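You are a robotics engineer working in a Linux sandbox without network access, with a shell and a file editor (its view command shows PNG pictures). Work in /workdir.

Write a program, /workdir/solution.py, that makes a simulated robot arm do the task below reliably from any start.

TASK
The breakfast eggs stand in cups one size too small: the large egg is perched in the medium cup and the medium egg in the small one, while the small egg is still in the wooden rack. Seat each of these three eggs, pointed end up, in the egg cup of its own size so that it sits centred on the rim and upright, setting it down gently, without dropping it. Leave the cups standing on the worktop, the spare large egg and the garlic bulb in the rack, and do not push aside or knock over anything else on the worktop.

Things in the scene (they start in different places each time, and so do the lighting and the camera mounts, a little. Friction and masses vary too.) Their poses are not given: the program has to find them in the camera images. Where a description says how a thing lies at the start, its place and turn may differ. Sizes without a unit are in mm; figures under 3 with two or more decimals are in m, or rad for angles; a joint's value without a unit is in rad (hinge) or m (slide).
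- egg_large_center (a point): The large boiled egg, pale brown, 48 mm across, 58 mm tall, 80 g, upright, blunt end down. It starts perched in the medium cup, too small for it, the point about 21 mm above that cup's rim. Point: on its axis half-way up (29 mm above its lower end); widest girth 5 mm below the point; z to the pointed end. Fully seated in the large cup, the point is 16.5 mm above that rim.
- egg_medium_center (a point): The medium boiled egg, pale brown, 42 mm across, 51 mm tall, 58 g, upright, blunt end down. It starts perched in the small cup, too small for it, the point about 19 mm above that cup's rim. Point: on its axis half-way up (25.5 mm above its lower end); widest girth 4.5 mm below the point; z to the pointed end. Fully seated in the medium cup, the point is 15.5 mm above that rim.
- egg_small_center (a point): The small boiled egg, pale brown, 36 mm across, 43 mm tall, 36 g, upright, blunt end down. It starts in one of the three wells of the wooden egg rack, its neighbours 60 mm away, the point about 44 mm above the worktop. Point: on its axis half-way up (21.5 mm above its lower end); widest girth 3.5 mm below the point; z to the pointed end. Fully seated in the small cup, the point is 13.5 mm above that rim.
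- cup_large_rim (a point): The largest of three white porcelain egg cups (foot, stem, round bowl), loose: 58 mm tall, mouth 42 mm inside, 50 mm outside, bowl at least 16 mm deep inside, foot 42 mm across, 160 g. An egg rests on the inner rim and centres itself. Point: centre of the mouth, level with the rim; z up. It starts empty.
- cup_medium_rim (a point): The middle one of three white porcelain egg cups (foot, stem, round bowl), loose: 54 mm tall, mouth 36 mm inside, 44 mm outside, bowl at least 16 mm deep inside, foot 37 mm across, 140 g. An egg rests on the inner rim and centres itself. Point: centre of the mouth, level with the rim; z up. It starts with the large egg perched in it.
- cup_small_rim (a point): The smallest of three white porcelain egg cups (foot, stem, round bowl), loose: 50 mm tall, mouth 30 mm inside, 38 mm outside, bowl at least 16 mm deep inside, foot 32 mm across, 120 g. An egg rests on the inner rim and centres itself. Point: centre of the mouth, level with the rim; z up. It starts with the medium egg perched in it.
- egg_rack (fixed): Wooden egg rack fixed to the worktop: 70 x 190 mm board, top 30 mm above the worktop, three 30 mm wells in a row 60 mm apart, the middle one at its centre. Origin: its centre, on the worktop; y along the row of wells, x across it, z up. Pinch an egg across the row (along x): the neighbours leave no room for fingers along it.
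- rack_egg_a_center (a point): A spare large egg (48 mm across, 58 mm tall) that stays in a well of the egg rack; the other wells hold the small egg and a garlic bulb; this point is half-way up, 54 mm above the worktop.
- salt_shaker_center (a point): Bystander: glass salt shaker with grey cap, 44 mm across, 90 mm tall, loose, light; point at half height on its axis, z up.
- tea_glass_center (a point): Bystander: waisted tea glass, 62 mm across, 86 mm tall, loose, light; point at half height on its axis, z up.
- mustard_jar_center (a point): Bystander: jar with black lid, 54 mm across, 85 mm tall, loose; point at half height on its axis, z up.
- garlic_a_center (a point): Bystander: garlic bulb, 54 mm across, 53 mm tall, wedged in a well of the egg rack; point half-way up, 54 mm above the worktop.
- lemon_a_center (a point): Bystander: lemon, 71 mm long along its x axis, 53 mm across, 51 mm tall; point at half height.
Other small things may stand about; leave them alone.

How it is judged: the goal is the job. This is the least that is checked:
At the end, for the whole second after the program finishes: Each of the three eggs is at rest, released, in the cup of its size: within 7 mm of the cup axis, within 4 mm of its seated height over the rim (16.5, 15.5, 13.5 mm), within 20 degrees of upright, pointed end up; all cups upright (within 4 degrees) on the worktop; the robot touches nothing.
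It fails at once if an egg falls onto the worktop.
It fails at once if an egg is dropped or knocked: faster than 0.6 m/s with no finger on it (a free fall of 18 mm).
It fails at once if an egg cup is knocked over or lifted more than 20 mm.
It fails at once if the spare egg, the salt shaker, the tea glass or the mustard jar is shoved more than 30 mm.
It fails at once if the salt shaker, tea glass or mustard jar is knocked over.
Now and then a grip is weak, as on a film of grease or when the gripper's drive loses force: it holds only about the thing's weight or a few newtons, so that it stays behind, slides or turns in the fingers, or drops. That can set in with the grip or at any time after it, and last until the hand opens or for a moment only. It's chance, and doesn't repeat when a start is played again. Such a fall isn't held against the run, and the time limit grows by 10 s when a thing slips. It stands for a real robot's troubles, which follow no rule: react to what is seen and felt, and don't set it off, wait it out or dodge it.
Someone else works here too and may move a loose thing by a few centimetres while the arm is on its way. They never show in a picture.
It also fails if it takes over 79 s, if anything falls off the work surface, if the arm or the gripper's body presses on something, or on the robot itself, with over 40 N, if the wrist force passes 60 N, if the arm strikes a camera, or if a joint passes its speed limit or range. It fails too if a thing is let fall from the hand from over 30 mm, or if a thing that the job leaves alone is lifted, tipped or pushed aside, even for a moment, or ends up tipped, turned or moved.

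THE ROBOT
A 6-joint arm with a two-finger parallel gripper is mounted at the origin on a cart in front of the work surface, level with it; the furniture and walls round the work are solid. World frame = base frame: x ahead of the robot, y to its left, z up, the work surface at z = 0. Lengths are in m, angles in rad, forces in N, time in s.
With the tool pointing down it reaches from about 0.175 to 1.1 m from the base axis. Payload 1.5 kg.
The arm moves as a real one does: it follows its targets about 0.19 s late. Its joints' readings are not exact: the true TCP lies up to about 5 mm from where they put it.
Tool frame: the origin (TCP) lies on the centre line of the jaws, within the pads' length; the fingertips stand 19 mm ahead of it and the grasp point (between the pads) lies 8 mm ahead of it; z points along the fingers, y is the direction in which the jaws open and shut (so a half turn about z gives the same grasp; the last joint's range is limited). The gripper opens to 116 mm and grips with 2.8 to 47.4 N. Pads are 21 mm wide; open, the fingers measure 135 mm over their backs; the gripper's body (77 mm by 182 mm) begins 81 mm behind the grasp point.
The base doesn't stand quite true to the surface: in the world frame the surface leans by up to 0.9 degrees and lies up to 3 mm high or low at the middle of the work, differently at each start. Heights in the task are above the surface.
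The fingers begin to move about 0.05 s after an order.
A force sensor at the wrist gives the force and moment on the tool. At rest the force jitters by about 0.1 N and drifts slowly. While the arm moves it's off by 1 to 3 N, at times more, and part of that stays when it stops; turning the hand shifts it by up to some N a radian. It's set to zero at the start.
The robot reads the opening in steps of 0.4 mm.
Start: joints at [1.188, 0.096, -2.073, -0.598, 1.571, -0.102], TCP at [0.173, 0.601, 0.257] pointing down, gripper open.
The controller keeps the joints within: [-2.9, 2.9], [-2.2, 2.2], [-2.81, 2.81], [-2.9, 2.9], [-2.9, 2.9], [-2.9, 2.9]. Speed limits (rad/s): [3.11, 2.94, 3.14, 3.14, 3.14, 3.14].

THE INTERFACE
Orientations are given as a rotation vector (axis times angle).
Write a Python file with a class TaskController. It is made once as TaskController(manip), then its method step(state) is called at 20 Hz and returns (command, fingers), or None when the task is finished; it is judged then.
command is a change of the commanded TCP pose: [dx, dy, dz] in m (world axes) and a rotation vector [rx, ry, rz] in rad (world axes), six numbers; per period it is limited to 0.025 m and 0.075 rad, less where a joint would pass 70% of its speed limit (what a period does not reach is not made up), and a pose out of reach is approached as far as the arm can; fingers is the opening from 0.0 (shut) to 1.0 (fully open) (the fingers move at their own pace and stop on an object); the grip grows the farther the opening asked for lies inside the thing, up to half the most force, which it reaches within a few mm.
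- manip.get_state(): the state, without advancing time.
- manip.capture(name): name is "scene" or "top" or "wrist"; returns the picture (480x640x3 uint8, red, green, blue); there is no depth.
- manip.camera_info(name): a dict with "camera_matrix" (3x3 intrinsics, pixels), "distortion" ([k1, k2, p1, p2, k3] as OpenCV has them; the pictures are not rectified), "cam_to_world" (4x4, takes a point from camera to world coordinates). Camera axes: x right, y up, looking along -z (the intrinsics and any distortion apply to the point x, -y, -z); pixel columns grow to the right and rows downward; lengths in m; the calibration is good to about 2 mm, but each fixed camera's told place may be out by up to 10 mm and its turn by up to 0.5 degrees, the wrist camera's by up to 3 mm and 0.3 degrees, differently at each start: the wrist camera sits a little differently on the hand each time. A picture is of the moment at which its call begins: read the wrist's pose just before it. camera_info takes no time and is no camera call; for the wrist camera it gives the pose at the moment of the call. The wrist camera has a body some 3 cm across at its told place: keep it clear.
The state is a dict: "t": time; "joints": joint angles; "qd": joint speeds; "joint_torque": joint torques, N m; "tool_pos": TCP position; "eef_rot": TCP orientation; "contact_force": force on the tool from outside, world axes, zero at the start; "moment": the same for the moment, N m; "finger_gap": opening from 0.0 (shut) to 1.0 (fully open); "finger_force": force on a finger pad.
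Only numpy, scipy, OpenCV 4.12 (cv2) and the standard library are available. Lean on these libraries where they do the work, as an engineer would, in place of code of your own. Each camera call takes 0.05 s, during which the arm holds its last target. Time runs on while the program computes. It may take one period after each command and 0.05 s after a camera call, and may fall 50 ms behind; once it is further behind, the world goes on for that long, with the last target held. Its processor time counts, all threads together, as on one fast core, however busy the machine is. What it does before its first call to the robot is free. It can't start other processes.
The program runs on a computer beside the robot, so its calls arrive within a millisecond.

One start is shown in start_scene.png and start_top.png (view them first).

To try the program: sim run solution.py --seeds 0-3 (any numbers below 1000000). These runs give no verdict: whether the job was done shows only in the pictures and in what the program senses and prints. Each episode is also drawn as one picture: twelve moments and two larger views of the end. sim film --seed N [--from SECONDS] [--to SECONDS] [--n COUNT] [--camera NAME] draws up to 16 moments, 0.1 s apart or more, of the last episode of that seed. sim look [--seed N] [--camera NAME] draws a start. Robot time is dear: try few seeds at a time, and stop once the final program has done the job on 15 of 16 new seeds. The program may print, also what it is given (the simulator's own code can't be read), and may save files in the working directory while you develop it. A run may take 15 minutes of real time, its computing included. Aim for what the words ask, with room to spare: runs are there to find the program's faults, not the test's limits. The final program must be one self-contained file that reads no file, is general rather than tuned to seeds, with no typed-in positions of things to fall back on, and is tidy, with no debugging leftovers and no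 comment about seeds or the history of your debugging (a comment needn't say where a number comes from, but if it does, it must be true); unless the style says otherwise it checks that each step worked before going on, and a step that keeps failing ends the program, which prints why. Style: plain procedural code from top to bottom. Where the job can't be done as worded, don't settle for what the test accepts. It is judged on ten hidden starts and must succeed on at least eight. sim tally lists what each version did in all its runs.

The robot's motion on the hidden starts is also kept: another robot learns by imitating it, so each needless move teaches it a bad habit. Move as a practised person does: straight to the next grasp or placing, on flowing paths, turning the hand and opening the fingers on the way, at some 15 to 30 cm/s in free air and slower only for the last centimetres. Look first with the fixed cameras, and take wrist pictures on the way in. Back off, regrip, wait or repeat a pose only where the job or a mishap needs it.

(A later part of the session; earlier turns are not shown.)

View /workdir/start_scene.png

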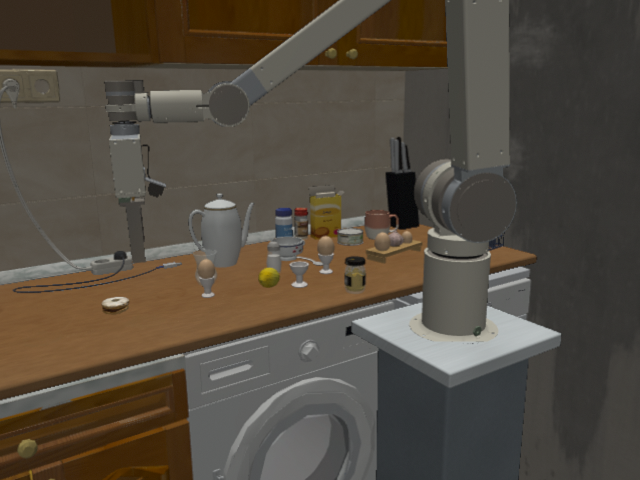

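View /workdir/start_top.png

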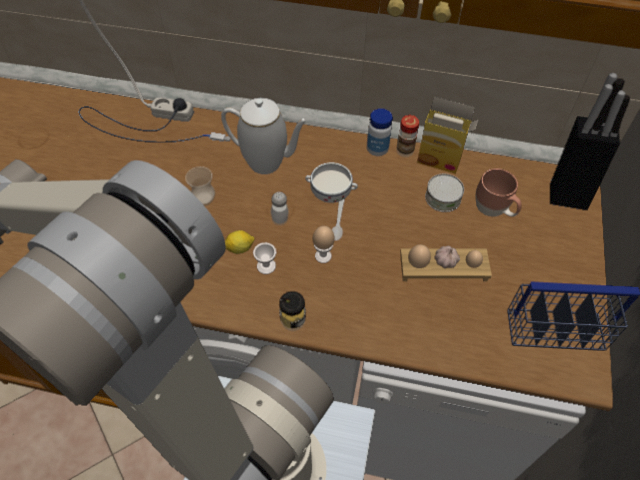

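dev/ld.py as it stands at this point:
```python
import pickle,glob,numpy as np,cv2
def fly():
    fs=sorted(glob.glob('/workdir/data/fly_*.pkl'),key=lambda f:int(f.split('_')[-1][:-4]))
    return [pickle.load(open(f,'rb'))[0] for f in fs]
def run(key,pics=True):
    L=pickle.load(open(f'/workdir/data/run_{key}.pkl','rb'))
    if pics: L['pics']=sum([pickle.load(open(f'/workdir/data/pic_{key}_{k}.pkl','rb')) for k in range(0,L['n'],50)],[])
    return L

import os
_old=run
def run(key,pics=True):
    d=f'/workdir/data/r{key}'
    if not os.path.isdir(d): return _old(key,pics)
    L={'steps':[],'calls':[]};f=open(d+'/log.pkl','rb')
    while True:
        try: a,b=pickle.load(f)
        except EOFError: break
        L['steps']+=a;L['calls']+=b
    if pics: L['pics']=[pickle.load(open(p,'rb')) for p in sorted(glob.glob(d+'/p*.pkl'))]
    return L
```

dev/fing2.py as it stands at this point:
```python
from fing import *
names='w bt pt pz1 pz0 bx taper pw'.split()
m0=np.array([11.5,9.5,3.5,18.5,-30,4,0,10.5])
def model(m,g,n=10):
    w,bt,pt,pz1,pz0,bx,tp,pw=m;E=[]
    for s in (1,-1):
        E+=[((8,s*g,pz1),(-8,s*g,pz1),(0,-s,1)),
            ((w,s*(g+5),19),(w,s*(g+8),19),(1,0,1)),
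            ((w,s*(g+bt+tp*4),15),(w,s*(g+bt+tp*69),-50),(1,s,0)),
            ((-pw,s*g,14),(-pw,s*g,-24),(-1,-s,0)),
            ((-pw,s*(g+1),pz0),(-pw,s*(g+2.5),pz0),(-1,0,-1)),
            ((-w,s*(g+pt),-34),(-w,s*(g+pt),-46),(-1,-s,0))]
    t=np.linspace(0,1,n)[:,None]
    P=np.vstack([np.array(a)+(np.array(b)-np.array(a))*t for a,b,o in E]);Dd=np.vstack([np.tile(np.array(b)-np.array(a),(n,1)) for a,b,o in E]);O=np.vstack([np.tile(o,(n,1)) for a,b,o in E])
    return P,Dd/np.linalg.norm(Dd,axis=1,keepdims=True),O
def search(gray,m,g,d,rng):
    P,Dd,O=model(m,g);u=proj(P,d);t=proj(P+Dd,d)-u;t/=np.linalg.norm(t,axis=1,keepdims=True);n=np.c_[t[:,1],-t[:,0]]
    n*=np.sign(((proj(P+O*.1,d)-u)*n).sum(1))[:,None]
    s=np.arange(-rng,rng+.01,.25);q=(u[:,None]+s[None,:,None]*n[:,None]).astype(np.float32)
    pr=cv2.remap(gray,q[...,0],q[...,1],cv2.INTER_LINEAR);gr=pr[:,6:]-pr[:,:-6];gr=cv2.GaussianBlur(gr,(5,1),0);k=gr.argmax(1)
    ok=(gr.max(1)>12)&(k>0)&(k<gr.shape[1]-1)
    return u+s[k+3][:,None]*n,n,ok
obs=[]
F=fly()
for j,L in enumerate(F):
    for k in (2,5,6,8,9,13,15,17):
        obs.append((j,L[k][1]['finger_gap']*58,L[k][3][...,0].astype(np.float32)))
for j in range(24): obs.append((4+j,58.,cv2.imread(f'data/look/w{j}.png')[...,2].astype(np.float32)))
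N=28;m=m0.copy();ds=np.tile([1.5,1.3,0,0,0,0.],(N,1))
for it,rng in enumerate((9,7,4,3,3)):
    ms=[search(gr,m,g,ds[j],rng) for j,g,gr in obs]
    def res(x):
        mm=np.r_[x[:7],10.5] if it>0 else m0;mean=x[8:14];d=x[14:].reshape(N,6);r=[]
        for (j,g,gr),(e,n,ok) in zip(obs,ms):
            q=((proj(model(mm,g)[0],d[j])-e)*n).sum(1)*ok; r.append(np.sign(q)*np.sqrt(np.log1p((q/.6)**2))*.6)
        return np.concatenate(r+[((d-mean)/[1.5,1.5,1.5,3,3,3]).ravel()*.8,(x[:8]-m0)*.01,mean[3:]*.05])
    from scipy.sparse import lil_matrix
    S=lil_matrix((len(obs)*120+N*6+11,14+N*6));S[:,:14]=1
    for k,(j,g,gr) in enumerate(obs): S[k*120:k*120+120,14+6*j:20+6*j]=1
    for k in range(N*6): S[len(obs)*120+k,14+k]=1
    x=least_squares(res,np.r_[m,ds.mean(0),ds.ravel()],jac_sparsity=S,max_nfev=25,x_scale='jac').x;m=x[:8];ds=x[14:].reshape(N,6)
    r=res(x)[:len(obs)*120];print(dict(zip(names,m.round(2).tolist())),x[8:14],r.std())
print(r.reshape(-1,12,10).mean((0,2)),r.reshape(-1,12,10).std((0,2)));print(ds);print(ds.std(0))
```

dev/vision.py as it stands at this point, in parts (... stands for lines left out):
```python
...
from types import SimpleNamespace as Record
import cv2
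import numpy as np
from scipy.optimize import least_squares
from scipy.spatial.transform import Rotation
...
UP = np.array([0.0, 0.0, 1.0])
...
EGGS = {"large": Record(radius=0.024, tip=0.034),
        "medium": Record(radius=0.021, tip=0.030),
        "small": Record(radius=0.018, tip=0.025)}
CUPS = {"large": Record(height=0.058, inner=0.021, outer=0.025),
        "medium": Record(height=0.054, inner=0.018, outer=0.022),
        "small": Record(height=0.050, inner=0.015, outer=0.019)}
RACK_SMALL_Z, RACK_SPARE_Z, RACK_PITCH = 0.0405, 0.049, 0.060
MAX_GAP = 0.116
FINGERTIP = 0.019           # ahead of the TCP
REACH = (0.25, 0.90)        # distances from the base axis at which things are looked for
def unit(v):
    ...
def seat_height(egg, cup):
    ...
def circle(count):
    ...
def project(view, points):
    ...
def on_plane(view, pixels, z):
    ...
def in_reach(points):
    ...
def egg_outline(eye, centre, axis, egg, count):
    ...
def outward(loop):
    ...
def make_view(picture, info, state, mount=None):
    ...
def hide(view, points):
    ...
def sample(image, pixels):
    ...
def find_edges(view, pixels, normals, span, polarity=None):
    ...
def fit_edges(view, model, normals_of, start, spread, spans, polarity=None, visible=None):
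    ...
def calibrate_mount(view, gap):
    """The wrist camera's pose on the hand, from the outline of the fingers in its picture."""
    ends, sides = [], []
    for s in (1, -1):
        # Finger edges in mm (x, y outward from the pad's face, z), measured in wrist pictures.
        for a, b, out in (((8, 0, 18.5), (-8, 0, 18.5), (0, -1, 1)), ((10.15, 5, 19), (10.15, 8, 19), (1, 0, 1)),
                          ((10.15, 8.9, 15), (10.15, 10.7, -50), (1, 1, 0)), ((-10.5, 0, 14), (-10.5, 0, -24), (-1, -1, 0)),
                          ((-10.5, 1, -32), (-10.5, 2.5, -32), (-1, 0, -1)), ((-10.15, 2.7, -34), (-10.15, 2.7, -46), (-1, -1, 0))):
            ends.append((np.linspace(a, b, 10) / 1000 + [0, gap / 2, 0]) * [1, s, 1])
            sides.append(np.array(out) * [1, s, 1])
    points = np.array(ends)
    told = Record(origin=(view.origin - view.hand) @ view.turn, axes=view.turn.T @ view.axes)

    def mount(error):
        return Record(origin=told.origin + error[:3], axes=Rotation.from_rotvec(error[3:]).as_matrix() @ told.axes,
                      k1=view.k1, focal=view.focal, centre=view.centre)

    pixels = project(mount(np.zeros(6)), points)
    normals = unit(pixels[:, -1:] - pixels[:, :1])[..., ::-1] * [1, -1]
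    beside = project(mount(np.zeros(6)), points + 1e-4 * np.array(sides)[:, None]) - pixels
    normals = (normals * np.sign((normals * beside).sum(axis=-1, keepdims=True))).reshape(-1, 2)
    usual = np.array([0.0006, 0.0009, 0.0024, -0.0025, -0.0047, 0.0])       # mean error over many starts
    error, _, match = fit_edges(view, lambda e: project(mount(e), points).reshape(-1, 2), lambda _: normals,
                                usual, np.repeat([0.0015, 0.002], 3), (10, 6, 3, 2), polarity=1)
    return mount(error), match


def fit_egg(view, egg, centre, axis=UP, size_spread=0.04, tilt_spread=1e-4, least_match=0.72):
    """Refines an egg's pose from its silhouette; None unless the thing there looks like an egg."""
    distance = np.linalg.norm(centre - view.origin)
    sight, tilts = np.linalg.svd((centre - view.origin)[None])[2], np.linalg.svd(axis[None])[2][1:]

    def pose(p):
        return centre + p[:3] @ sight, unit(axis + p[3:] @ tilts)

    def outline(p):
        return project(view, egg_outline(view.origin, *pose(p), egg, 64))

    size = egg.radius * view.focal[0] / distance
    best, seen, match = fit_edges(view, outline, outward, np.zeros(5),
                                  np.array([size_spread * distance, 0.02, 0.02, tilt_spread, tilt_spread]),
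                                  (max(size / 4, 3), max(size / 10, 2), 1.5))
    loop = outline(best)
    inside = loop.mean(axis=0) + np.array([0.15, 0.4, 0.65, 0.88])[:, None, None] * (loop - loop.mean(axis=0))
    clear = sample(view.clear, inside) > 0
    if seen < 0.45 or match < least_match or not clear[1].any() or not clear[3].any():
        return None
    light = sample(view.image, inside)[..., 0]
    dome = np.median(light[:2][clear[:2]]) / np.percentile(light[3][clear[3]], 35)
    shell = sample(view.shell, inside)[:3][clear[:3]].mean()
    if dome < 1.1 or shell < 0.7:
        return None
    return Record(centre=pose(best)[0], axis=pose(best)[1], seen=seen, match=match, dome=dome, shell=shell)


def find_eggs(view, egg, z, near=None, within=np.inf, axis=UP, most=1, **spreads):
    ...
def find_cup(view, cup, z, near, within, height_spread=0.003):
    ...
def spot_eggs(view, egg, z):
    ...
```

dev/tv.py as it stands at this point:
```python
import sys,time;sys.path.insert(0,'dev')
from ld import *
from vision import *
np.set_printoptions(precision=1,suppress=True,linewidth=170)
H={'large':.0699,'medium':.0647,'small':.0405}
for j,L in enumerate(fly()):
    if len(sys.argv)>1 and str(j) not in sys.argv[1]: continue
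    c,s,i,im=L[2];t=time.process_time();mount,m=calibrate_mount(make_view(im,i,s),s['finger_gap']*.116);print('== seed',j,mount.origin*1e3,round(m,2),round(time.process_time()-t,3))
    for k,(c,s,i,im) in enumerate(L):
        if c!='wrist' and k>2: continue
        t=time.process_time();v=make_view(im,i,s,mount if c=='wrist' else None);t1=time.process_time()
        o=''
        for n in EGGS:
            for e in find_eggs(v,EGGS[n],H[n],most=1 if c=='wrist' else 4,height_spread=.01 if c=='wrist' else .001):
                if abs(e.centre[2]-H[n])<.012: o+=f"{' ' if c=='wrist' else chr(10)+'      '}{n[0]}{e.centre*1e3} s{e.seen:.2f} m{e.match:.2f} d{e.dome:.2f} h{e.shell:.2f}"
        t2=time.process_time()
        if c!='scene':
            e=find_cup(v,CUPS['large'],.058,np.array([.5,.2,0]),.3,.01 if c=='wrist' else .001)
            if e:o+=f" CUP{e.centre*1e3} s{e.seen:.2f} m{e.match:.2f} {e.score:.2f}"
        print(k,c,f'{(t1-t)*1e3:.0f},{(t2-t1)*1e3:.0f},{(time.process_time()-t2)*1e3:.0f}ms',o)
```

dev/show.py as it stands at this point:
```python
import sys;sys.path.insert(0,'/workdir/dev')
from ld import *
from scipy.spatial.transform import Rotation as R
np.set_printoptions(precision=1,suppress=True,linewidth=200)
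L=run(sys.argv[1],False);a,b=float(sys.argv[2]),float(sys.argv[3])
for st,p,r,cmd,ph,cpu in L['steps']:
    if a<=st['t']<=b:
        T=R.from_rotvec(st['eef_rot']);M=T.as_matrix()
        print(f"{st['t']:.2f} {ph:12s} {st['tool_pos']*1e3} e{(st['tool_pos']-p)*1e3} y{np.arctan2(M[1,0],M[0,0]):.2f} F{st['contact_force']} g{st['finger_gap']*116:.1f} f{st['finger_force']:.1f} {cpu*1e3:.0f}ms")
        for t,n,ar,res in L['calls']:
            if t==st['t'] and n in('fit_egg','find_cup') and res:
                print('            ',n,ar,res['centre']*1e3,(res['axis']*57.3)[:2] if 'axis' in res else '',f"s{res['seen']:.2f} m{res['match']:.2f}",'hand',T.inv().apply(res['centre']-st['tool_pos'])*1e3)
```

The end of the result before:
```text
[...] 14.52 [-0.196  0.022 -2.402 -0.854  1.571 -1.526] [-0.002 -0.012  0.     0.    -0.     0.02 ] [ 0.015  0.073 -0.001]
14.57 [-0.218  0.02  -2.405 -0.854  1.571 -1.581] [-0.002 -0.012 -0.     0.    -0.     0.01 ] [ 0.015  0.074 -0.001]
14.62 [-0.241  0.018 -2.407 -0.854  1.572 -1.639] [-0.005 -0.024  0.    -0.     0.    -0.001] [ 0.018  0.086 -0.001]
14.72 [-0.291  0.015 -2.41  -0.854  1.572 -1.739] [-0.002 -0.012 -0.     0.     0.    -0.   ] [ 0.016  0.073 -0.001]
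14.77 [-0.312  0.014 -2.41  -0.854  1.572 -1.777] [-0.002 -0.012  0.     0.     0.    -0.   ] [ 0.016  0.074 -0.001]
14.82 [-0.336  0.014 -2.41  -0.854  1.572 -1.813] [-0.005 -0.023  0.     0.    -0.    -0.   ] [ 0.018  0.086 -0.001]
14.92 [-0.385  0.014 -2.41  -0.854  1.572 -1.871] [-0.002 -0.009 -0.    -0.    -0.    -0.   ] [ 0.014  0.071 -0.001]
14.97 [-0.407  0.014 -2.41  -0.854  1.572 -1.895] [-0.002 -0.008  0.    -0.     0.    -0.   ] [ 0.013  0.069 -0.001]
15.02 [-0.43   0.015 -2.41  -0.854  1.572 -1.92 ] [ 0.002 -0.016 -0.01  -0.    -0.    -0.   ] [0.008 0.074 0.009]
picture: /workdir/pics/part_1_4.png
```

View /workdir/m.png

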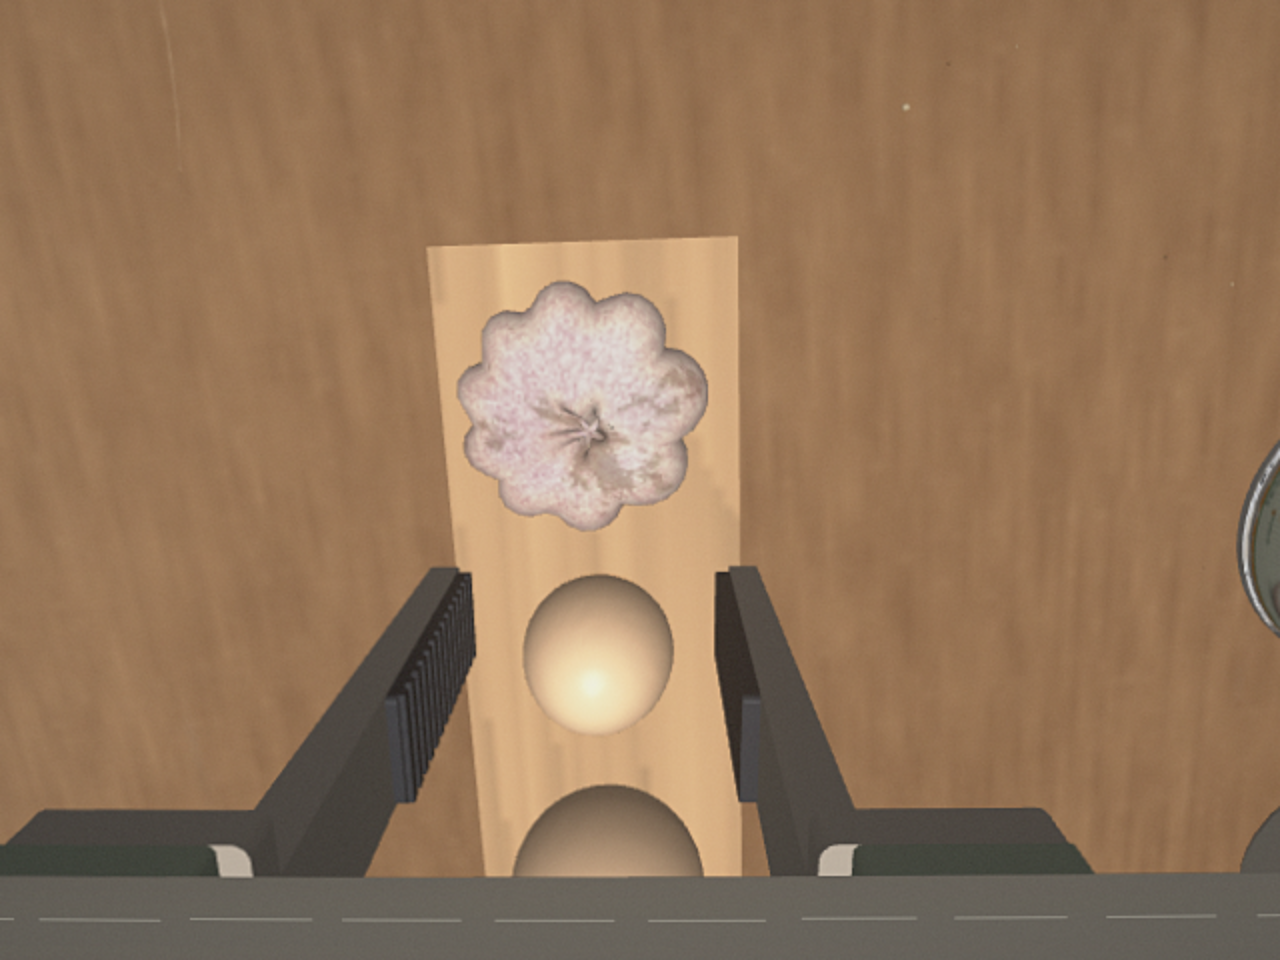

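```bash
cd /workdir; cat > dev/tv4.py <<'E'
import sys,time;sys.path.insert(0,'dev')
from ld import *
from vision import *
import vision
np.set_printoptions(precision=1,suppress=True,linewidth=170)
L=run(78062)['pics']
c,s,i,im=L[0];mount,m=calibrate_mount(make_view(im,i,s),s['finger_gap']*.116);print(mount.origin*1e3,m)
for c,s,i,im in L[5::8]+L[-1:]:
    mm,m=calibrate_mount(make_view(im,i,s),s['finger_gap']*.116);print(s['t'],mm.origin*1e3,round(m,2),s['finger_gap']*116)
c,s,i,im=L[-1];v=make_view(im,i,s,mount);e=fit_egg(v,EGGS['small'],np.array([.4813,-.2393,.0404]));print(e)
o=cv2.resize(im[270:390,240:360,::-1],None,fx=9,fy=9,interpolation=0)
lp=project(v,egg_outline(v.origin,e.centre,UP,EGGS['small'],64));ed,f=find_edges(v,lp,outward(lp),3)
for u,w in zip(lp,ed):
    cv2.circle(o,tuple(((u-[240,270])*9+4).astype(int).tolist()),2,(0,0,255),-1);cv2.circle(o,tuple(((w-[240,270])*9+4).astype(int).tolist()),2,(255,0,0),-1)
cv2.imwrite('m.png',o);print(im[325,255:270].T)
E
python3 dev/tv4.py
```

View /workdir/m.png

```text
[  79.8   11.8 -157.2] 0.75
0.7667 [  83.3   10.6 -154.2] 0.58 69.71098086536804
2.3667 [  83.4   10.1 -154. ] 0.79 65.90163764868126
4.5167 [  84.1   11.1 -153.9] 0.77 47.23585588691605
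6.1167 [  84.1   11.1 -153.9] 0.75 47.23585588691605
8.7167 [  84.1   10.  -154. ] 0.78 60.1876228236511
11.1167 [  83.8   11.  -153.9] 0.74 41.140906740217204
13.6167 [  83.7   10.2 -153.9] 0.78 54.09267367695225
15.2167 [  83.8   10.5 -154.1] 0.75 54.09267367695225
15.8167 [  83.9   10.3 -154.1] 0.78 54.09267367695225
namespace(centre=array([ 0.5, -0.2,  0. ]), axis=array([0., 0., 1.]), seen=np.float64(1.0), match=np.float64(0.9375), dome=np.float32(1.5704529), shell=np.float64(0.9635416666666666))
[[209 212 213 214 216 223 187 152 159 170 177 183 190 195 201]
 [169 170 172 174 176 183 152 127 133 141 147 152 157 160 169]
 [126 127 129 131 133 136 117 101 106 114 119 123 127 129 134]]
```

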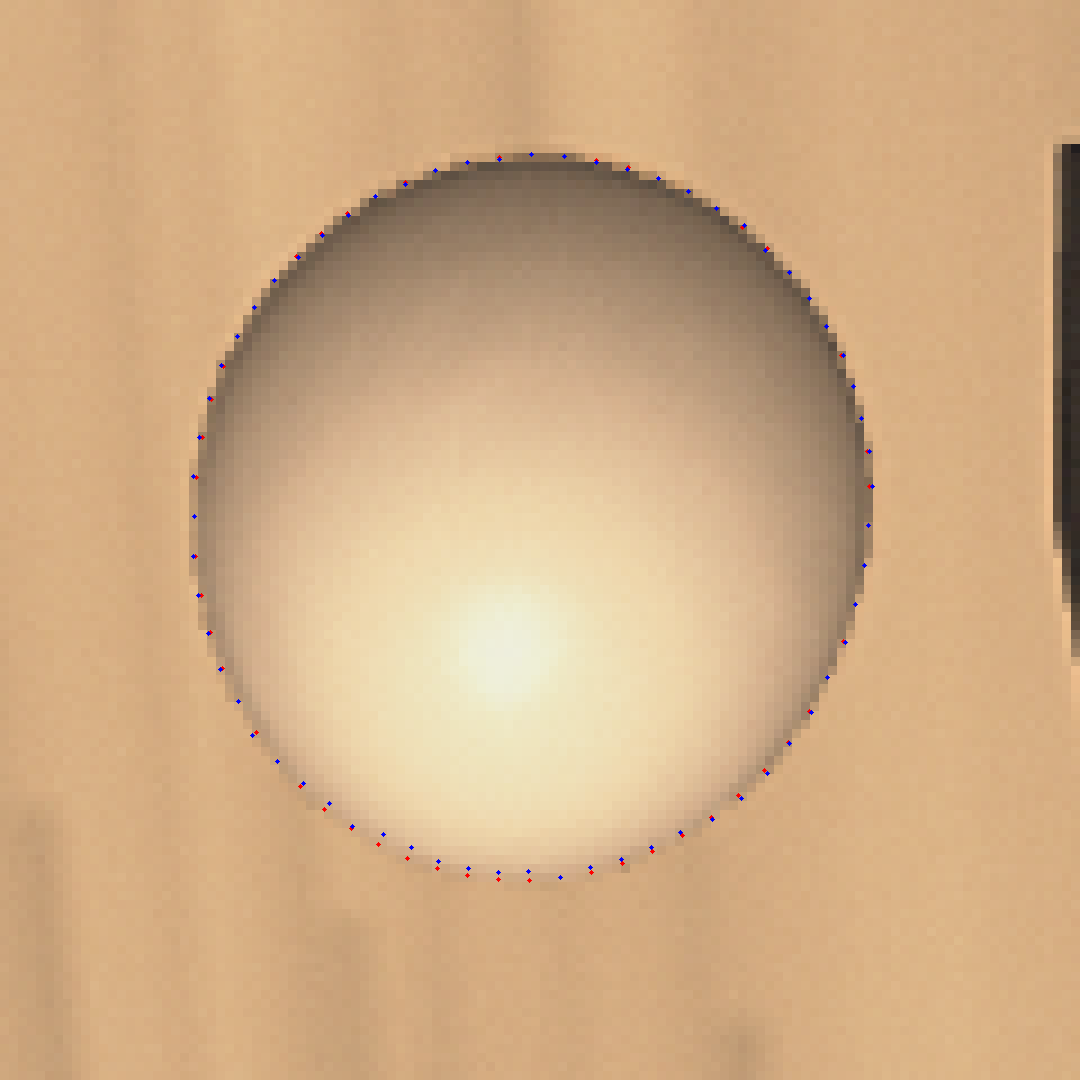

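```bash
cd /workdir; cat > dev/tv5.py <<'E'
import sys,time;sys.path.insert(0,'dev')
from ld import *
from vision import *
import vision
np.set_printoptions(precision=1,suppress=True,linewidth=170)
L=run(78062)['pics']
of=vision.find_edges;rec=[]
def fe(v,p,n,s,pol):
    r=of(v,p,n,s,pol);rec.append((p,r));return r
vision.find_edges=fe
rows=[]
for k in (0,-1):
    c,s,i,im=L[k];mount,m=calibrate_mount(make_view(im,i,s),s['finger_gap']*.116);print(mount.origin*1e3,m,Rotation.from_matrix(mount.axes).as_euler('xyz',degrees=True))
    o=cv2.resize(((im[270:450,40:520,::-1]/255)**.6*255).astype(np.uint8),None,fx=4,fy=4,interpolation=0)
    p,(ed,f)=rec[-1]
    for u,w in zip(p,ed):
        cv2.circle(o,tuple(((u-[40,270])*4+2).astype(int).tolist()),2,(0,0,255),-1);cv2.circle(o,tuple(((w-[40,270])*4+2).astype(int).tolist()),1,(255,0,0),-1)
    rows.append(o)
print(np.abs(L[0][3][:,:,::-1].astype(float)-cv2.imread('data/look/w4.png')).mean())
cv2.imwrite('m.png',np.vstack(rows))
E
python3 dev/tv5.py
```

View /workdir/m.png

```text
[  79.8   11.8 -157.2] 0.75 [-15.8   0.1  90.1]
[  83.9   10.3 -154.1] 0.7833333333333333 [-17.8   0.7  89.9]
0.0
```

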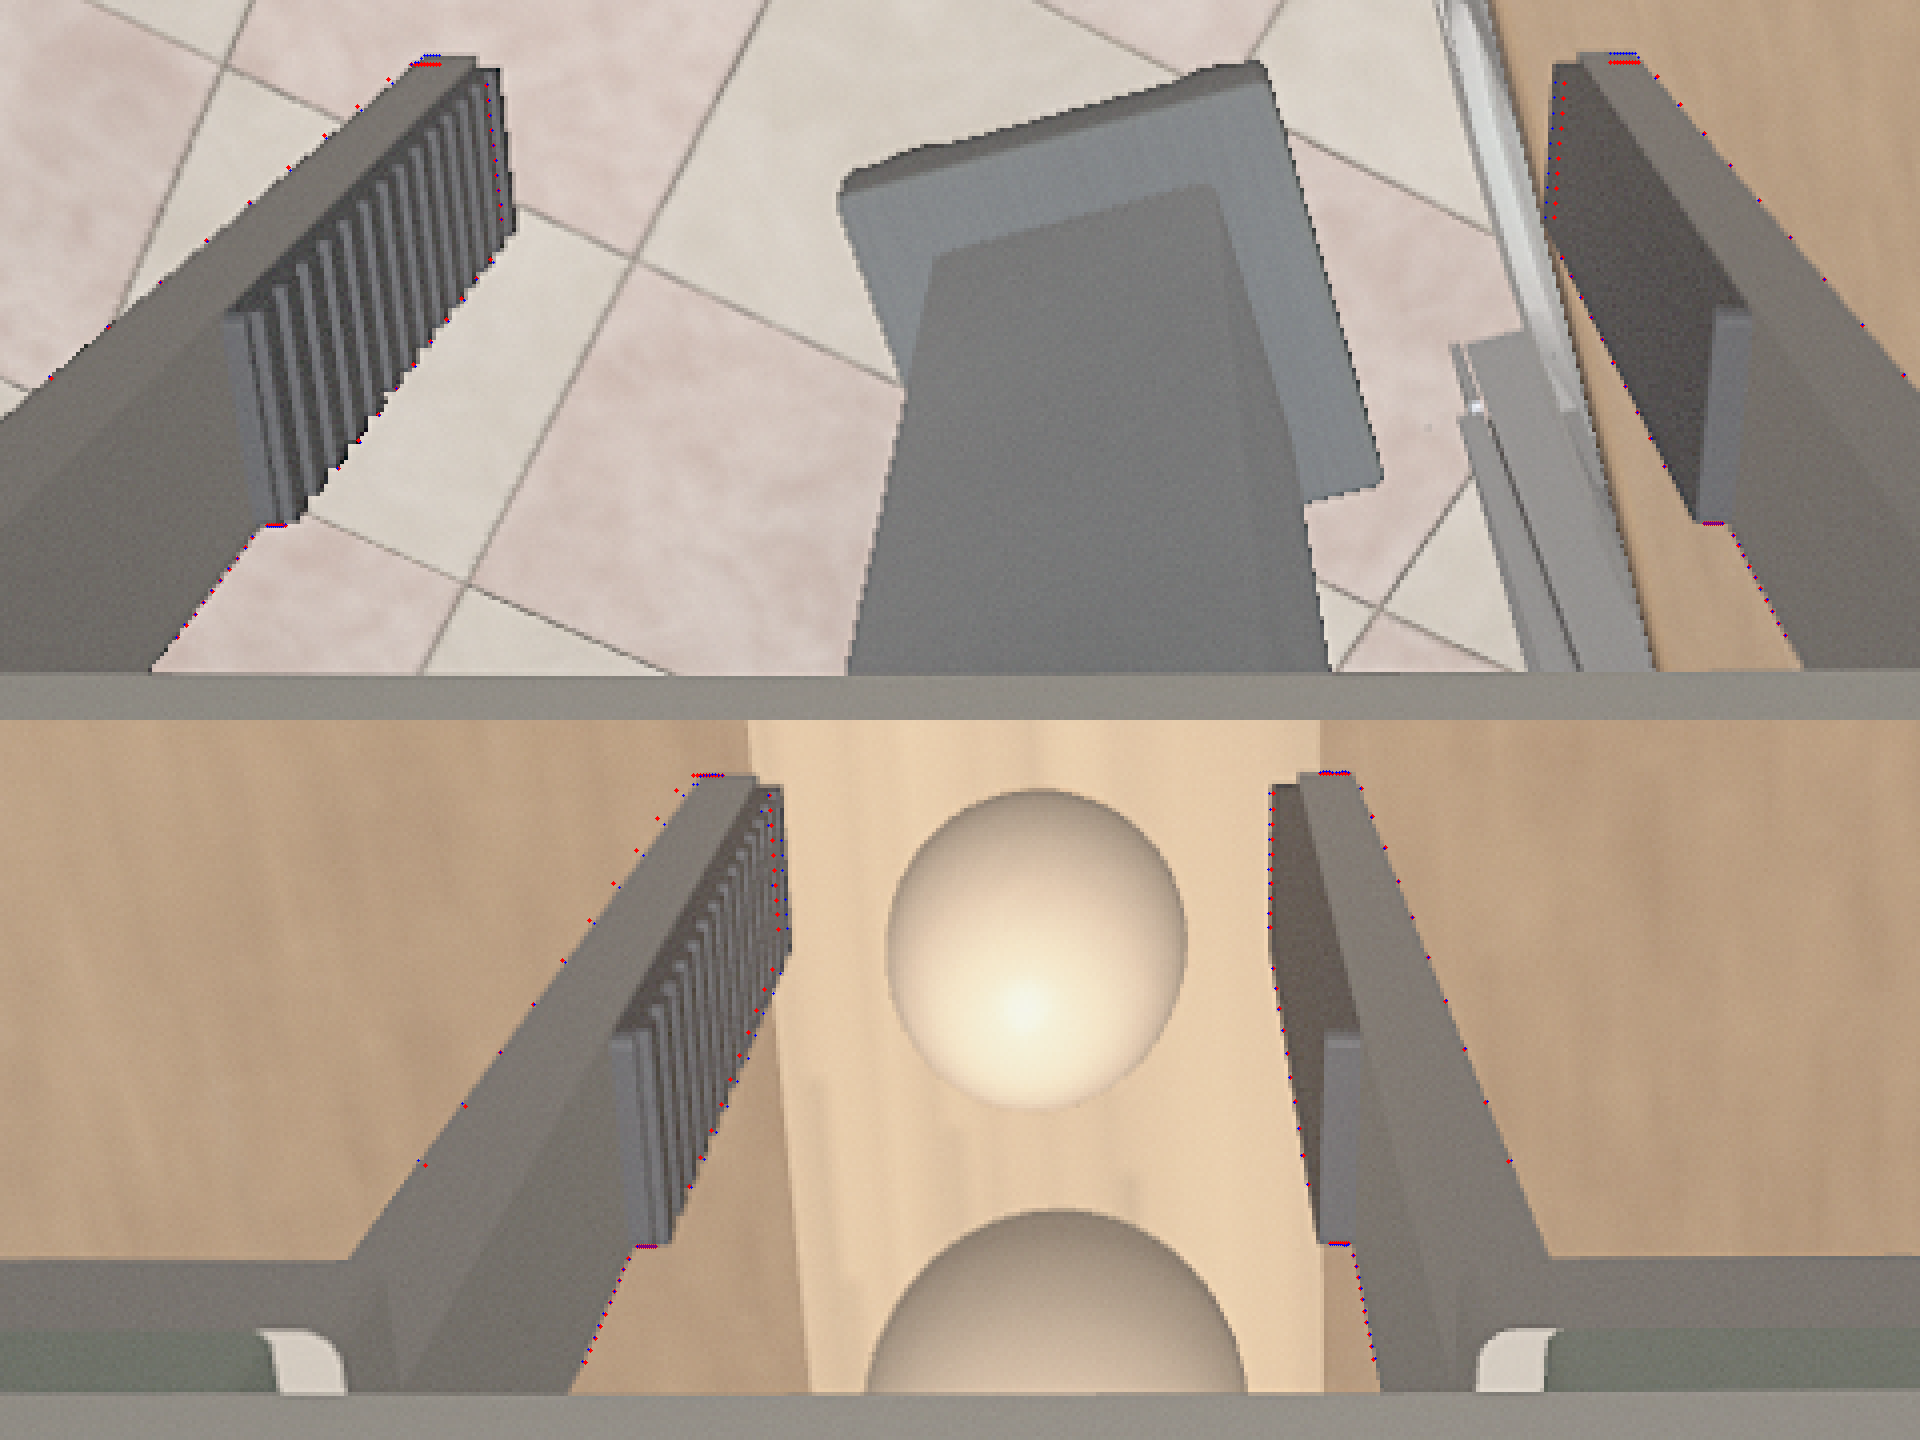

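```bash
cd /workdir; python3 - <<'E'
s=open('dev/fing2.py').read()
s=s.replace("m0=np.array([11.5,9.5,3.5,18.5,-30,4,0,10.5])","m0=np.array([10.3,8.8,2.7,18.5,-35,4,0.025,10.5])")
s=s.replace("(-w,s*(g+pt),-34),(-w,s*(g+pt),-46)","(-w,s*(g+pt),-39),(-w,s*(g+pt),-47)")
s=s.replace("N=28;","""Lr=run(78062)['pics']
for k in (0,10,30,50,-1): obs.append((8,Lr[k][1]['finger_gap']*58,Lr[k][3][...,0].astype(np.float32)))
N=28;""").replace("[1.5,1.3,0,0,0,0.]","[.6,.9,2.4,-2.5,-4.7,0.]").replace("(9,7,4,3,3)","(12,12,8,5,3,3)")
s=s.replace("print(ds);","print(np.array([ok.reshape(12,10).mean(1) for e,n,ok in ms]).mean(0));print(np.c_[ds[4:],[np.mean(ms[32+j][2]&(np.abs(r.reshape(-1,120)[32+j])<.6)) for j in range(24)]]);")
open('dev/fing2.py','w').write(s)
E
python3 dev/fing2.py
```

```text
{'w': 10.3, 'bt': 8.8, 'pt': 2.7, 'pz1': 18.5, 'pz0': -35.0, 'bx': 4.0, 'taper': 0.02, 'pw': 10.5} [ 0.93  1.1   3.83 -0.71 -8.64 -0.41] 0.49080225082982926
{'w': 10.17, 'bt': 8.76, 'pt': 2.72, 'pz1': 18.73, 'pz0': -36.28, 'bx': 4.0, 'taper': 0.03, 'pw': 10.5} [ 0.55  0.91  2.5  -1.83 -5.43 -0.96] 0.3727665046916502
{'w': 10.18, 'bt': 8.79, 'pt': 2.78, 'pz1': 18.61, 'pz0': -36.28, 'bx': 4.0, 'taper': 0.03, 'pw': 10.5} [ 0.72  0.94  2.46 -1.65 -6.16 -0.91] 0.30570177449713054
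{'w': 10.18, 'bt': 8.78, 'pt': 2.78, 'pz1': 18.61, 'pz0': -36.25, 'bx': 4.0, 'taper': 0.03, 'pw': 10.5} [ 0.8   0.96  2.52 -1.62 -6.73 -0.85] 0.26316554686418364
{'w': 10.18, 'bt': 8.77, 'pt': 2.79, 'pz1': 18.64, 'pz0': -36.22, 'bx': 4.0, 'taper': 0.03, 'pw': 10.5} [ 0.85  0.98  2.59 -1.44 -7.07 -0.8 ] 0.22184162873900284
{'w': 10.17, 'bt': 8.77, 'pt': 2.79, 'pz1': 18.64, 'pz0': -36.21, 'bx': 4.0, 'taper': 0.03, 'pw': 10.5} [ 0.87  0.99  2.6  -1.45 -7.24 -0.76] 0.2218933658739813
[-0.16 -0.   -0.06  0.13 -0.06  0.    0.09 -0.    0.07  0.02  0.08 -0.02] [0.19 0.11 0.2  0.25 0.12 0.18 0.23 0.18 0.25 0.26 0.25 0.21]
[0.97 0.98 0.97 0.97 0.99 0.97 0.97 0.96 0.97 0.99 0.89 0.77]
[[-1.48  0.23  0.66 -0.56 -7.76 -1.96  1.  ]
 [ 1.29  2.21  2.62  1.26 -7.24 -2.42  0.85]
 [ 2.69  0.44  1.7   0.27 -7.48 -3.54  0.85]
 [ 0.39  0.47  3.54 -4.03 -8.24 -0.42  0.84]
 [-0.1   1.09 -0.39 -2.13 -6.67  2.98  1.  ]
 [-1.44  0.06  0.96 -1.52 -8.86 -2.28  0.97]
 [ 0.33  0.01  4.08 -2.68 -5.51  1.29  1.  ]
 [ 0.38  1.77  2.62 -1.81 -5.5   1.44  0.97]
 [ 1.21  2.    2.74  0.17 -7.18 -2.8   0.98]
 [ 0.57 -0.12  2.86 -0.63 -8.23 -0.01  0.87]
 [ 2.33  2.34  0.57 -4.3  -7.84 -0.67  0.89]
 [ 3.06  0.18  1.24  1.09 -8.77 -2.35  0.87]
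 [-0.63  0.96  3.88 -2.93 -6.37 -1.    1.  ]
 [ 0.81 -0.32  3.46  0.78 -9.53 -0.95  0.93]
 [ 1.59  0.34  2.64 -2.51 -6.6   1.38  1.  ]
 [-0.45  3.42  3.7  -3.49 -3.4  -0.11  0.98]
 [ 2.03  1.43  3.72 -0.53 -7.04 -1.89  0.01]
 [-1.34  1.49  3.94  0.56 -6.52 -3.35  0.3 ]
 [ 2.36  0.23  4.19 -1.48 -8.58 -3.39  0.98]
 [ 1.47  2.19  2.17 -1.52 -9.25 -3.99  1.  ]
 [ 0.06  0.9   3.23 -2.72 -5.14  2.28  0.98]
 [-0.42  1.06  2.88  0.1  -7.6  -0.05  1.  ]
 [ 1.68  0.62  1.17 -1.37 -8.22  1.13  0.98]
 [ 0.79  0.77  4.44  0.32 -4.87 -1.8   0.97]]
[1.29 0.98 1.22 1.79 1.43 1.94]
```

```bash
cd /workdir; python3 - <<'E'
s=open('dev/fing2.py').read()
s=s.replace("obs.append((4+j,58.","obs.append((6+j,58.").replace("obs.append((8,Lr","obs.append((10,Lr").replace("N=28","N=30").replace("ds[4:]","ds[6:]").replace("32+j","48+j").replace("-35,4","-36.2,4").replace("max_nfev=25","max_nfev=60")
open('dev/fing2.py','w').write(s)
E
python3 dev/fing2.py
```

```text
{'w': 10.3, 'bt': 8.8, 'pt': 2.7, 'pz1': 18.5, 'pz0': -36.2, 'bx': 4.0, 'taper': 0.02, 'pw': 10.5} [ 0.17  0.91  2.31 -2.18 -2.07 -0.68] 0.4134053237797165
{'w': 10.19, 'bt': 8.8, 'pt': 2.77, 'pz1': 18.59, 'pz0': -36.32, 'bx': 4.0, 'taper': 0.03, 'pw': 10.5} [ 0.69  0.94  2.4  -1.91 -5.47 -0.8 ] 0.31345567852122735
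{'w': 10.19, 'bt': 8.77, 'pt': 2.78, 'pz1': 18.65, 'pz0': -36.23, 'bx': 4.0, 'taper': 0.03, 'pw': 10.5} [ 0.85  0.97  2.55 -1.82 -6.58 -0.75] 0.2779835652177564
{'w': 10.18, 'bt': 8.77, 'pt': 2.78, 'pz1': 18.64, 'pz0': -36.23, 'bx': 4.0, 'taper': 0.03, 'pw': 10.5} [ 0.89  0.98  2.57 -1.78 -6.85 -0.67] 0.2433508859802134
{'w': 10.18, 'bt': 8.76, 'pt': 2.79, 'pz1': 18.66, 'pz0': -36.19, 'bx': 4.0, 'taper': 0.03, 'pw': 10.5} [ 0.96  1.    2.64 -1.64 -7.33 -0.65] 0.21818621415438103
{'w': 10.18, 'bt': 8.76, 'pt': 2.79, 'pz1': 18.66, 'pz0': -36.19, 'bx': 4.0, 'taper': 0.03, 'pw': 10.5} [ 0.94  1.02  2.63 -1.61 -7.22 -0.56] 0.2190397293393091
[-0.18 -0.   -0.06  0.14 -0.07  0.01  0.1  -0.01  0.07  0.01  0.09 -0.02] [0.17 0.1  0.2  0.25 0.12 0.17 0.24 0.19 0.25 0.25 0.23 0.2 ]
[0.98 0.99 0.99 0.99 1.   1.   1.   0.99 0.98 0.99 0.91 0.79]
[[ 2.16 -0.24  3.09 -4.55 -7.96  1.65  1.  ]
 [ 1.53  2.85  2.57 -3.48 -6.23  1.48  0.97]
 [ 2.69  0.45  1.71  0.26 -7.46 -3.46  0.98]
 [ 0.42  0.49  3.58 -3.86 -8.37 -0.43  1.  ]
 [-0.09  1.09 -0.37 -2.12 -6.71  2.97  0.98]
 [-1.44  0.07  0.97 -1.52 -8.84 -2.19  1.  ]
 [ 0.32  0.03  4.08 -2.6  -5.36  1.37  0.98]
 [ 0.36  1.74  2.6  -1.97 -5.24  1.35  0.97]
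 [ 1.21  2.01  2.75  0.21 -7.14 -2.73  0.97]
 [ 0.57 -0.1   2.88 -0.6  -8.2   0.09  1.  ]
 [ 2.3   2.37  0.59 -4.16 -7.69 -0.59  0.98]
 [ 2.99  0.24  1.23  1.03 -8.24 -1.85  0.96]
 [-0.62  0.99  3.93 -2.78 -6.44 -0.89  1.  ]
 [ 0.81 -0.35  3.45  0.66 -9.49 -0.95  1.  ]
 [ 1.65  0.35  2.69 -2.37 -6.91  1.35  0.98]
 [-0.43  3.43  3.72 -3.5  -3.49 -0.07  0.97]
 [ 2.01  1.38  3.69 -0.73 -6.74 -2.07  0.97]
 [-1.4   1.46  3.9   0.37 -6.17 -3.31  0.97]
 [ 2.37  0.23  4.21 -1.4  -8.56 -3.46  0.98]
 [ 1.45  2.2   2.18 -1.54 -9.09 -3.92  0.97]
 [ 0.09  0.9   3.24 -2.71 -5.34  2.32  0.97]
 [-0.46  1.13  2.89  0.36 -7.34  0.23  0.97]
 [ 1.69  0.6   1.23 -1.43 -8.37  1.15  0.98]
 [ 0.8   0.78  4.48  0.39 -5.   -1.75  0.99]]
[1.27 1.03 1.18 1.82 1.37 1.94]
```

```bash
cd /workdir; python3 - <<'E'
s=open('dev/vision.py').read()
a=s.index("        for a, b, out in ((");b=s.index("            ends.append")
s=s[:a]+"""        for a, b, out in (((8, 0, 18.65), (-8, 0, 18.65), (0, -1, 1)), ((10.2, 5, 19), (10.2, 8, 19), (1, 0, 1)),
                          ((10.2, 8.87, 15), (10.2, 10.7, -50), (1, 1, 0)), ((-10.5, 0, 14), (-10.5, 0, -24), (-1, -1, 0)),
                          ((-10.5, 1, -36.2), (-10.5, 2.5, -36.2), (-1, 0, -1)), ((-10.2, 2.8, -39), (-10.2, 2.8, -47), (-1, -1, 0))):
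"""+s[b:]
s=s.replace("[0.0006, 0.0009, 0.0024, -0.0025, -0.0047, 0.0]","[0.0007, 0.001, 0.0024, -0.0018, -0.0055, -0.0006]").replace("(10, 6, 3, 2)","(13, 8, 4, 2)")
s=s.replace("dome=dome, shell=shell)","dome=dome, shell=shell, tint=np.percentile(sample(view.tint, inside)[1:3][clear[1:3]], [25, 50, 75]))")
open('dev/vision.py','w').write(s)
E
cat > dev/tv6.py <<'E'
import sys,time;sys.path.insert(0,'dev')
from ld import *
from vision import *
np.set_printoptions(precision=2,suppress=True,linewidth=170)
c,s,i,im=fly()[0][2]
for j in range(24):
    mount,m=calibrate_mount(make_view(cv2.imread(f'data/look/w{j}.png')[:,:,::-1],i,s),.116);print(j,mount.origin*1e3-[80,10.8,-161.1],round(m,2),end=' | ')
print()
H={'large':.0699,'medium':.0647,'small':.0405}
for j,L in enumerate(fly()+[run(k)['pics'] for k in (77166,78062)]):
    c,s,i,im=[p for p in L if p[0]=='wrist'][0];mount,m=calibrate_mount(make_view(im,i,s),s['finger_gap']*.116)
    c,s,i,im=[p for p in L if p[0]=='top'][0];v=make_view(im,i,s)
    print('==',j,[e.f.tint[1].round(2) for e in spot_eggs(v,Record(radius=.0225,tip=.032),.067) if e.match>.8])
    T=[]
    for k,(c,s,i,im) in enumerate(L[:24]):
        if c!='wrist': continue
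        v=make_view(im,i,s,mount)
        for n in EGGS:
            for e in find_eggs(v,EGGS[n],H[n],most=2,least_match=.6):
                if abs(e.centre[2]-H[n])<.02: T.append((n,e))
    for n,e in T:
        if e.match<.85 or e.dome<1.35 or e.tint[2]-e.tint[0]>.06: print('   ',n,e.centre*1e3,f's{e.seen:.2f} m{e.match:.2f} d{e.dome:.2f} h{e.shell:.2f}',e.tint)
    print('  good',np.percentile([e.tint[1] for n,e in T if e.match>.85],[0,50,100]),np.percentile([e.dome for n,e in T if e.match>.85],[0,50,100]))
E
python3 dev/tv6.py; python3 - <<'E'
import sys;sys.path.insert(0,'/workdir/dev')
from ld import *
S=run(80270,False)['steps']
t=np.array([s[0]['t'] for s in S]);P=np.array([s[0]['tool_pos'] for s in S]);C=np.array([s[1] for s in S])
tc=np.r_[t[1:]-.05,t[-1]]
def sent(x): return C[np.clip(np.searchsorted(tc,x+1e-6)-1,0,None)]
m=(t>1)&(t<13)
X=np.stack([sent(t-d) for d in np.arange(.05,.5,.05)],-1)
A=(X-X[...,-1:])[m][...,:-1].reshape(-1,8);b=(P-X[...,-1])[m].ravel()
w=np.linalg.lstsq(A,b,rcond=None)[0];print(w.round(2),1-w.sum(),(A@w-b).std())
E
```

```text
0 [ 2.2  -0.53  3.04] 0.99 | 1 [1.42 2.98 2.54] 0.96 | 2 [2.67 0.24 1.61] 0.96 | 3 [0.33 0.37 3.5 ] 1.0 | 4 [-0.39  0.99 -0.32] 0.98 | 5 [-1.67 -0.04  0.76] 0.99 | 6 [ 0.14 -0.03  3.94] 1.0 | 7 [0.15 1.99 2.57] 0.97 | 8 [1.04 1.98 2.71] 0.94 | 9 [ 0.5  -0.1   2.83] 1.0 | 10 [2.14 2.36 0.44] 0.98 | 11 [3.16 0.13 1.27] 0.93 | 12 [-0.82  1.01  3.78] 0.98 | 13 [ 0.79 -0.36  3.44] 0.99 | 14 [1.44 0.37 2.56] 0.98 | 15 [-0.84  3.51  3.53] 0.97 | 16 [1.81 1.48 3.55] 0.97 | 17 [-1.59  1.58  3.83] 0.98 | 18 [ 2.41 -0.03  4.18] 0.97 | 19 [1.48 2.19 2.17] 0.98 | 20 [-0.06  0.91  3.14] 0.98 | 21 [-0.58  1.11  2.79] 0.98 | 22 [1.54 0.64 1.08] 0.98 | 23 [ 0.9  -0.17  3.96] 0.64 | 
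== 0 [np.float64(-0.34), np.float64(-0.34)]
    medium [539.05 311.33  83.16] s1.00 m0.62 d1.31 h1.00 [-0.39 -0.38 -0.37]
    large [538.73 300.56  68.42] s0.75 m0.62 d1.33 h0.89 [-0.4  -0.37 -0.34]
  good [-0.29 -0.27 -0.26] [1.42 1.46 1.55]
== 1 [np.float64(-0.34), np.float64(-0.34)]
    large [590.27 149.78  74.53] s1.00 m0.61 d1.53 h0.80 [-0.48 -0.38 -0.35]
    large [589.87 133.36  74.42] s0.69 m0.84 d1.40 h0.92 [-0.42 -0.4  -0.36]
  good [-0.29 -0.28 -0.27] [1.46 1.56 1.72]
== 2 [np.float64(-0.3), np.float64(-0.29)]
    large [510.28 310.85  74.52] s0.45 m0.90 d1.10 h1.00 [-0.42 -0.41 -0.39]
    large [535.63 281.04  83.58] s1.00 m0.78 d1.33 h1.00 [-0.37 -0.35 -0.3 ]
    medium [535.83 249.37  68.25] s0.45 m0.72 d1.16 h0.92 [-0.44 -0.44 -0.42]
  good [-0.41 -0.2  -0.2 ] [1.1  1.52 1.66]
== 3 [np.float64(-0.32), np.float64(-0.32), np.float64(-0.32)]
    large [538.72 303.29  70.5 ] s1.00 m0.61 d1.29 h0.82 [-0.45 -0.39 -0.37]
    large [540.55 301.68  73.16] s1.00 m0.69 d1.30 h0.89 [-0.41 -0.37 -0.36]
    large [541.82 295.6   89.26] s1.00 m0.77 d1.54 h1.00 [-0.39 -0.36 -0.35]
    large [545.94 283.73  78.86] s1.00 m0.84 d1.64 h0.96 [-0.42 -0.37 -0.33]
    medium [545.99 291.39  60.22] s1.00 m0.70 d1.44 h1.00 [-0.41 -0.36 -0.31]
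    large [546.11 283.16  59.83] s0.91 m0.76 d1.49 h0.92 [-0.42 -0.36 -0.33]
  good [-0.25 -0.23 -0.23] [1.43 1.63 1.97]
== 4 [np.float64(-0.16), np.float64(-0.16)]
    large [460.09 393.27  73.92] s1.00 m0.97 d1.85 h1.00 [-0.25 -0.13 -0.12]
    large [459.55 393.71  74.83] s1.00 m0.97 d1.58 h0.95 [-0.37 -0.21 -0.15]
    large [459.54 393.57  74.29] s1.00 m0.92 d1.29 h0.77 [-0.39 -0.32 -0.24]
    large [459.82 393.24  73.97] s1.00 m0.97 d1.27 h0.77 [-0.38 -0.32 -0.24]
    large [459.7  393.01  74.  ] s1.00 m1.00 d1.33 h0.84 [-0.36 -0.3  -0.22]
    large [459.09 393.22  73.78] s1.00 m0.94 d1.50 h0.92 [-0.37 -0.23 -0.17]
    medium [452.91 133.69  62.98] s0.48 m0.97 d1.95 h1.00 [-0.25 -0.15 -0.13]
    medium [453.98 134.61  65.48] s0.78 m0.96 d1.93 h0.96 [-0.33 -0.16 -0.13]
    medium [456.9  397.79  46.2 ] s0.48 m0.74 d1.48 h1.00 [-0.17 -0.16 -0.15]
    medium [454.38 134.44  65.89] s1.00 m0.98 d1.65 h0.96 [-0.33 -0.19 -0.14]
    medium [454.17 134.21  64.82] s1.00 m0.92 d1.61 h0.96 [-0.33 -0.18 -0.13]
    medium [ 482.   -171.28   81.88] s0.94 m0.87 d1.60 h0.94 [-0.33 -0.19 -0.14]
    medium [ 481.56 -173.98   81.69] s1.00 m0.92 d1.50 h0.94 [-0.32 -0.21 -0.16]
    small [ 493.44 -242.28   33.82] s0.62 m0.82 d2.07 h0.97 [-0.28 -0.15 -0.12]
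    medium [ 481.64 -174.13   81.69] s1.00 m0.92 d1.54 h0.94 [-0.3  -0.19 -0.15]
    small [ 493.66 -242.29   33.49] s1.00 m0.80 d1.78 h0.96 [-0.29 -0.15 -0.12]
  good [-0.32 -0.19 -0.13] [1.27 1.59 2.01]
== 5 [np.float64(-0.16), np.float64(-0.16), np.float64(-0.16)]
    small [572.78 184.32  44.86] s0.73 m0.72 d1.25 h0.91 [-0.42 -0.42 -0.41]
    medium [511.5  160.28  63.11] s0.77 m1.00 d1.69 h0.98 [-0.19 -0.13 -0.11]
    medium [511.29 162.4   65.27] s1.00 m0.94 d1.59 h1.00 [-0.19 -0.13 -0.12]
    medium [511.31 161.52  64.58] s1.00 m0.94 d1.54 h1.00 [-0.18 -0.14 -0.12]
    large [506.57  55.56  70.44] s0.89 m0.91 d1.56 h1.00 [-0.19 -0.13 -0.12]
    medium [511.37 161.26  65.16] s1.00 m1.00 d1.59 h1.00 [-0.18 -0.13 -0.12]
    large [506.65  55.46  70.79] s1.00 m0.97 d1.50 h0.98 [-0.18 -0.15 -0.12]
  good [-0.15 -0.13 -0.12] [1.5  1.67 1.8 ]
== 6 [np.float64(-0.3), np.float64(-0.29)]
    large [524.64 279.47  83.67] s0.52 m0.76 d1.16 h0.89 [-0.39 -0.38 -0.34]
    large [528.92 273.21  77.82] s0.92 m0.63 d1.36 h1.00 [-0.37 -0.33 -0.3 ]
    large [537.69 267.66  88.91] s1.00 m0.77 d1.35 h1.00 [-0.37 -0.35 -0.32]
    large [543.77 269.15  82.75] s1.00 m0.84 d1.28 h1.00 [-0.37 -0.35 -0.32]
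    large [545.93 270.99  59.94] s1.00 m0.64 d1.26 h0.94 [-0.38 -0.36 -0.33]
    large [547.55 270.09  57.97] s1.00 m0.67 d1.24 h0.95 [-0.38 -0.36 -0.33]
    large [547.26 268.83  56.75] s1.00 m0.61 d1.23 h0.96 [-0.39 -0.37 -0.33]
    large [546.36 267.51  56.05] s1.00 m0.61 d1.24 h0.96 [-0.42 -0.37 -0.33]
    large [545.17 266.68  54.1 ] s1.00 m0.69 d1.22 h0.92 [-0.42 -0.37 -0.33]
    medium [549.1  257.75  82.14] s1.00 m0.61 d1.23 h0.90 [-0.43 -0.36 -0.33]
  good [-0.23 -0.22 -0.2 ] [1.48 1.57 1.69]
== 7 [np.float64(-0.24), np.float64(-0.24), np.float64(-0.24)]
    large [544.24 165.66  72.45] s0.73 m0.91 d1.78 h0.97 [-0.28 -0.19 -0.18]
    large [544.45 165.47  71.9 ] s0.84 m0.98 d1.55 h0.96 [-0.33 -0.23 -0.19]
    medium [477.53  64.15  66.61] s1.00 m0.95 d1.65 h0.97 [-0.3  -0.19 -0.18]
    large [544.31 165.83  72.73] s1.00 m0.94 d1.38 h0.90 [-0.34 -0.28 -0.23]
    large [439.   180.59  54.53] s1.00 m0.66 d1.12 h0.89 [-0.41 -0.4  -0.38]
    medium [477.34  63.95  65.85] s1.00 m0.92 d1.57 h0.95 [-0.34 -0.22 -0.19]
    large [544.42 165.87  73.51] s1.00 m1.00 d1.30 h0.80 [-0.35 -0.3  -0.24]
    medium [477.44  64.35  66.45] s1.00 m0.97 d1.55 h0.95 [-0.35 -0.23 -0.19]
    large [544.67 165.42  72.56] s1.00 m1.00 d1.28 h0.81 [-0.36 -0.31 -0.25]
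    medium [477.65  64.5   67.5 ] s1.00 m0.97 d1.52 h0.95 [-0.35 -0.24 -0.2 ]
    large [544.62 165.12  72.91] s1.00 m0.97 d1.36 h0.85 [-0.36 -0.29 -0.24]
    medium [477.44  64.17  67.36] s1.00 m0.98 d1.53 h0.95 [-0.35 -0.23 -0.19]
    large [544.63 164.91  73.12] s1.00 m0.95 d1.42 h0.90 [-0.37 -0.27 -0.23]
    medium [477.36  63.98  67.38] s1.00 m0.98 d1.57 h0.96 [-0.34 -0.21 -0.19]
    large [544.54 164.82  72.97] s1.00 m1.00 d1.46 h0.95 [-0.37 -0.26 -0.22]
    medium [477.37  63.83  67.43] s1.00 m0.98 d1.61 h0.96 [-0.31 -0.21 -0.19]
    large [544.97 165.43  72.76] s0.56 m0.97 d1.53 h0.95 [-0.35 -0.23 -0.2 ]
    medium [477.55  63.79  67.74] s0.86 m1.00 d1.67 h0.98 [-0.28 -0.21 -0.19]
    large [543.41 165.05  75.4 ] s0.58 m0.97 d1.54 h0.96 [-0.35 -0.23 -0.2 ]
    medium [477.7   63.84  67.95] s1.00 m1.00 d1.64 h0.98 [-0.28 -0.21 -0.19]
    medium [477.54  63.9   67.64] s1.00 m0.98 d1.63 h0.97 [-0.29 -0.2  -0.19]
    medium [477.39  64.05  67.36] s1.00 m0.97 d1.61 h0.97 [-0.31 -0.2  -0.19]
    medium [477.59  64.3   67.26] s1.00 m0.97 d1.64 h0.97 [-0.29 -0.2  -0.19]
  good [-0.31 -0.23 -0.18] [1.28 1.55 1.9 ]
[ 0.04 -0.    0.13  0.2   0.33  0.1   0.04 -0.02] 0.19075492399040894 0.002334543734685284
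```

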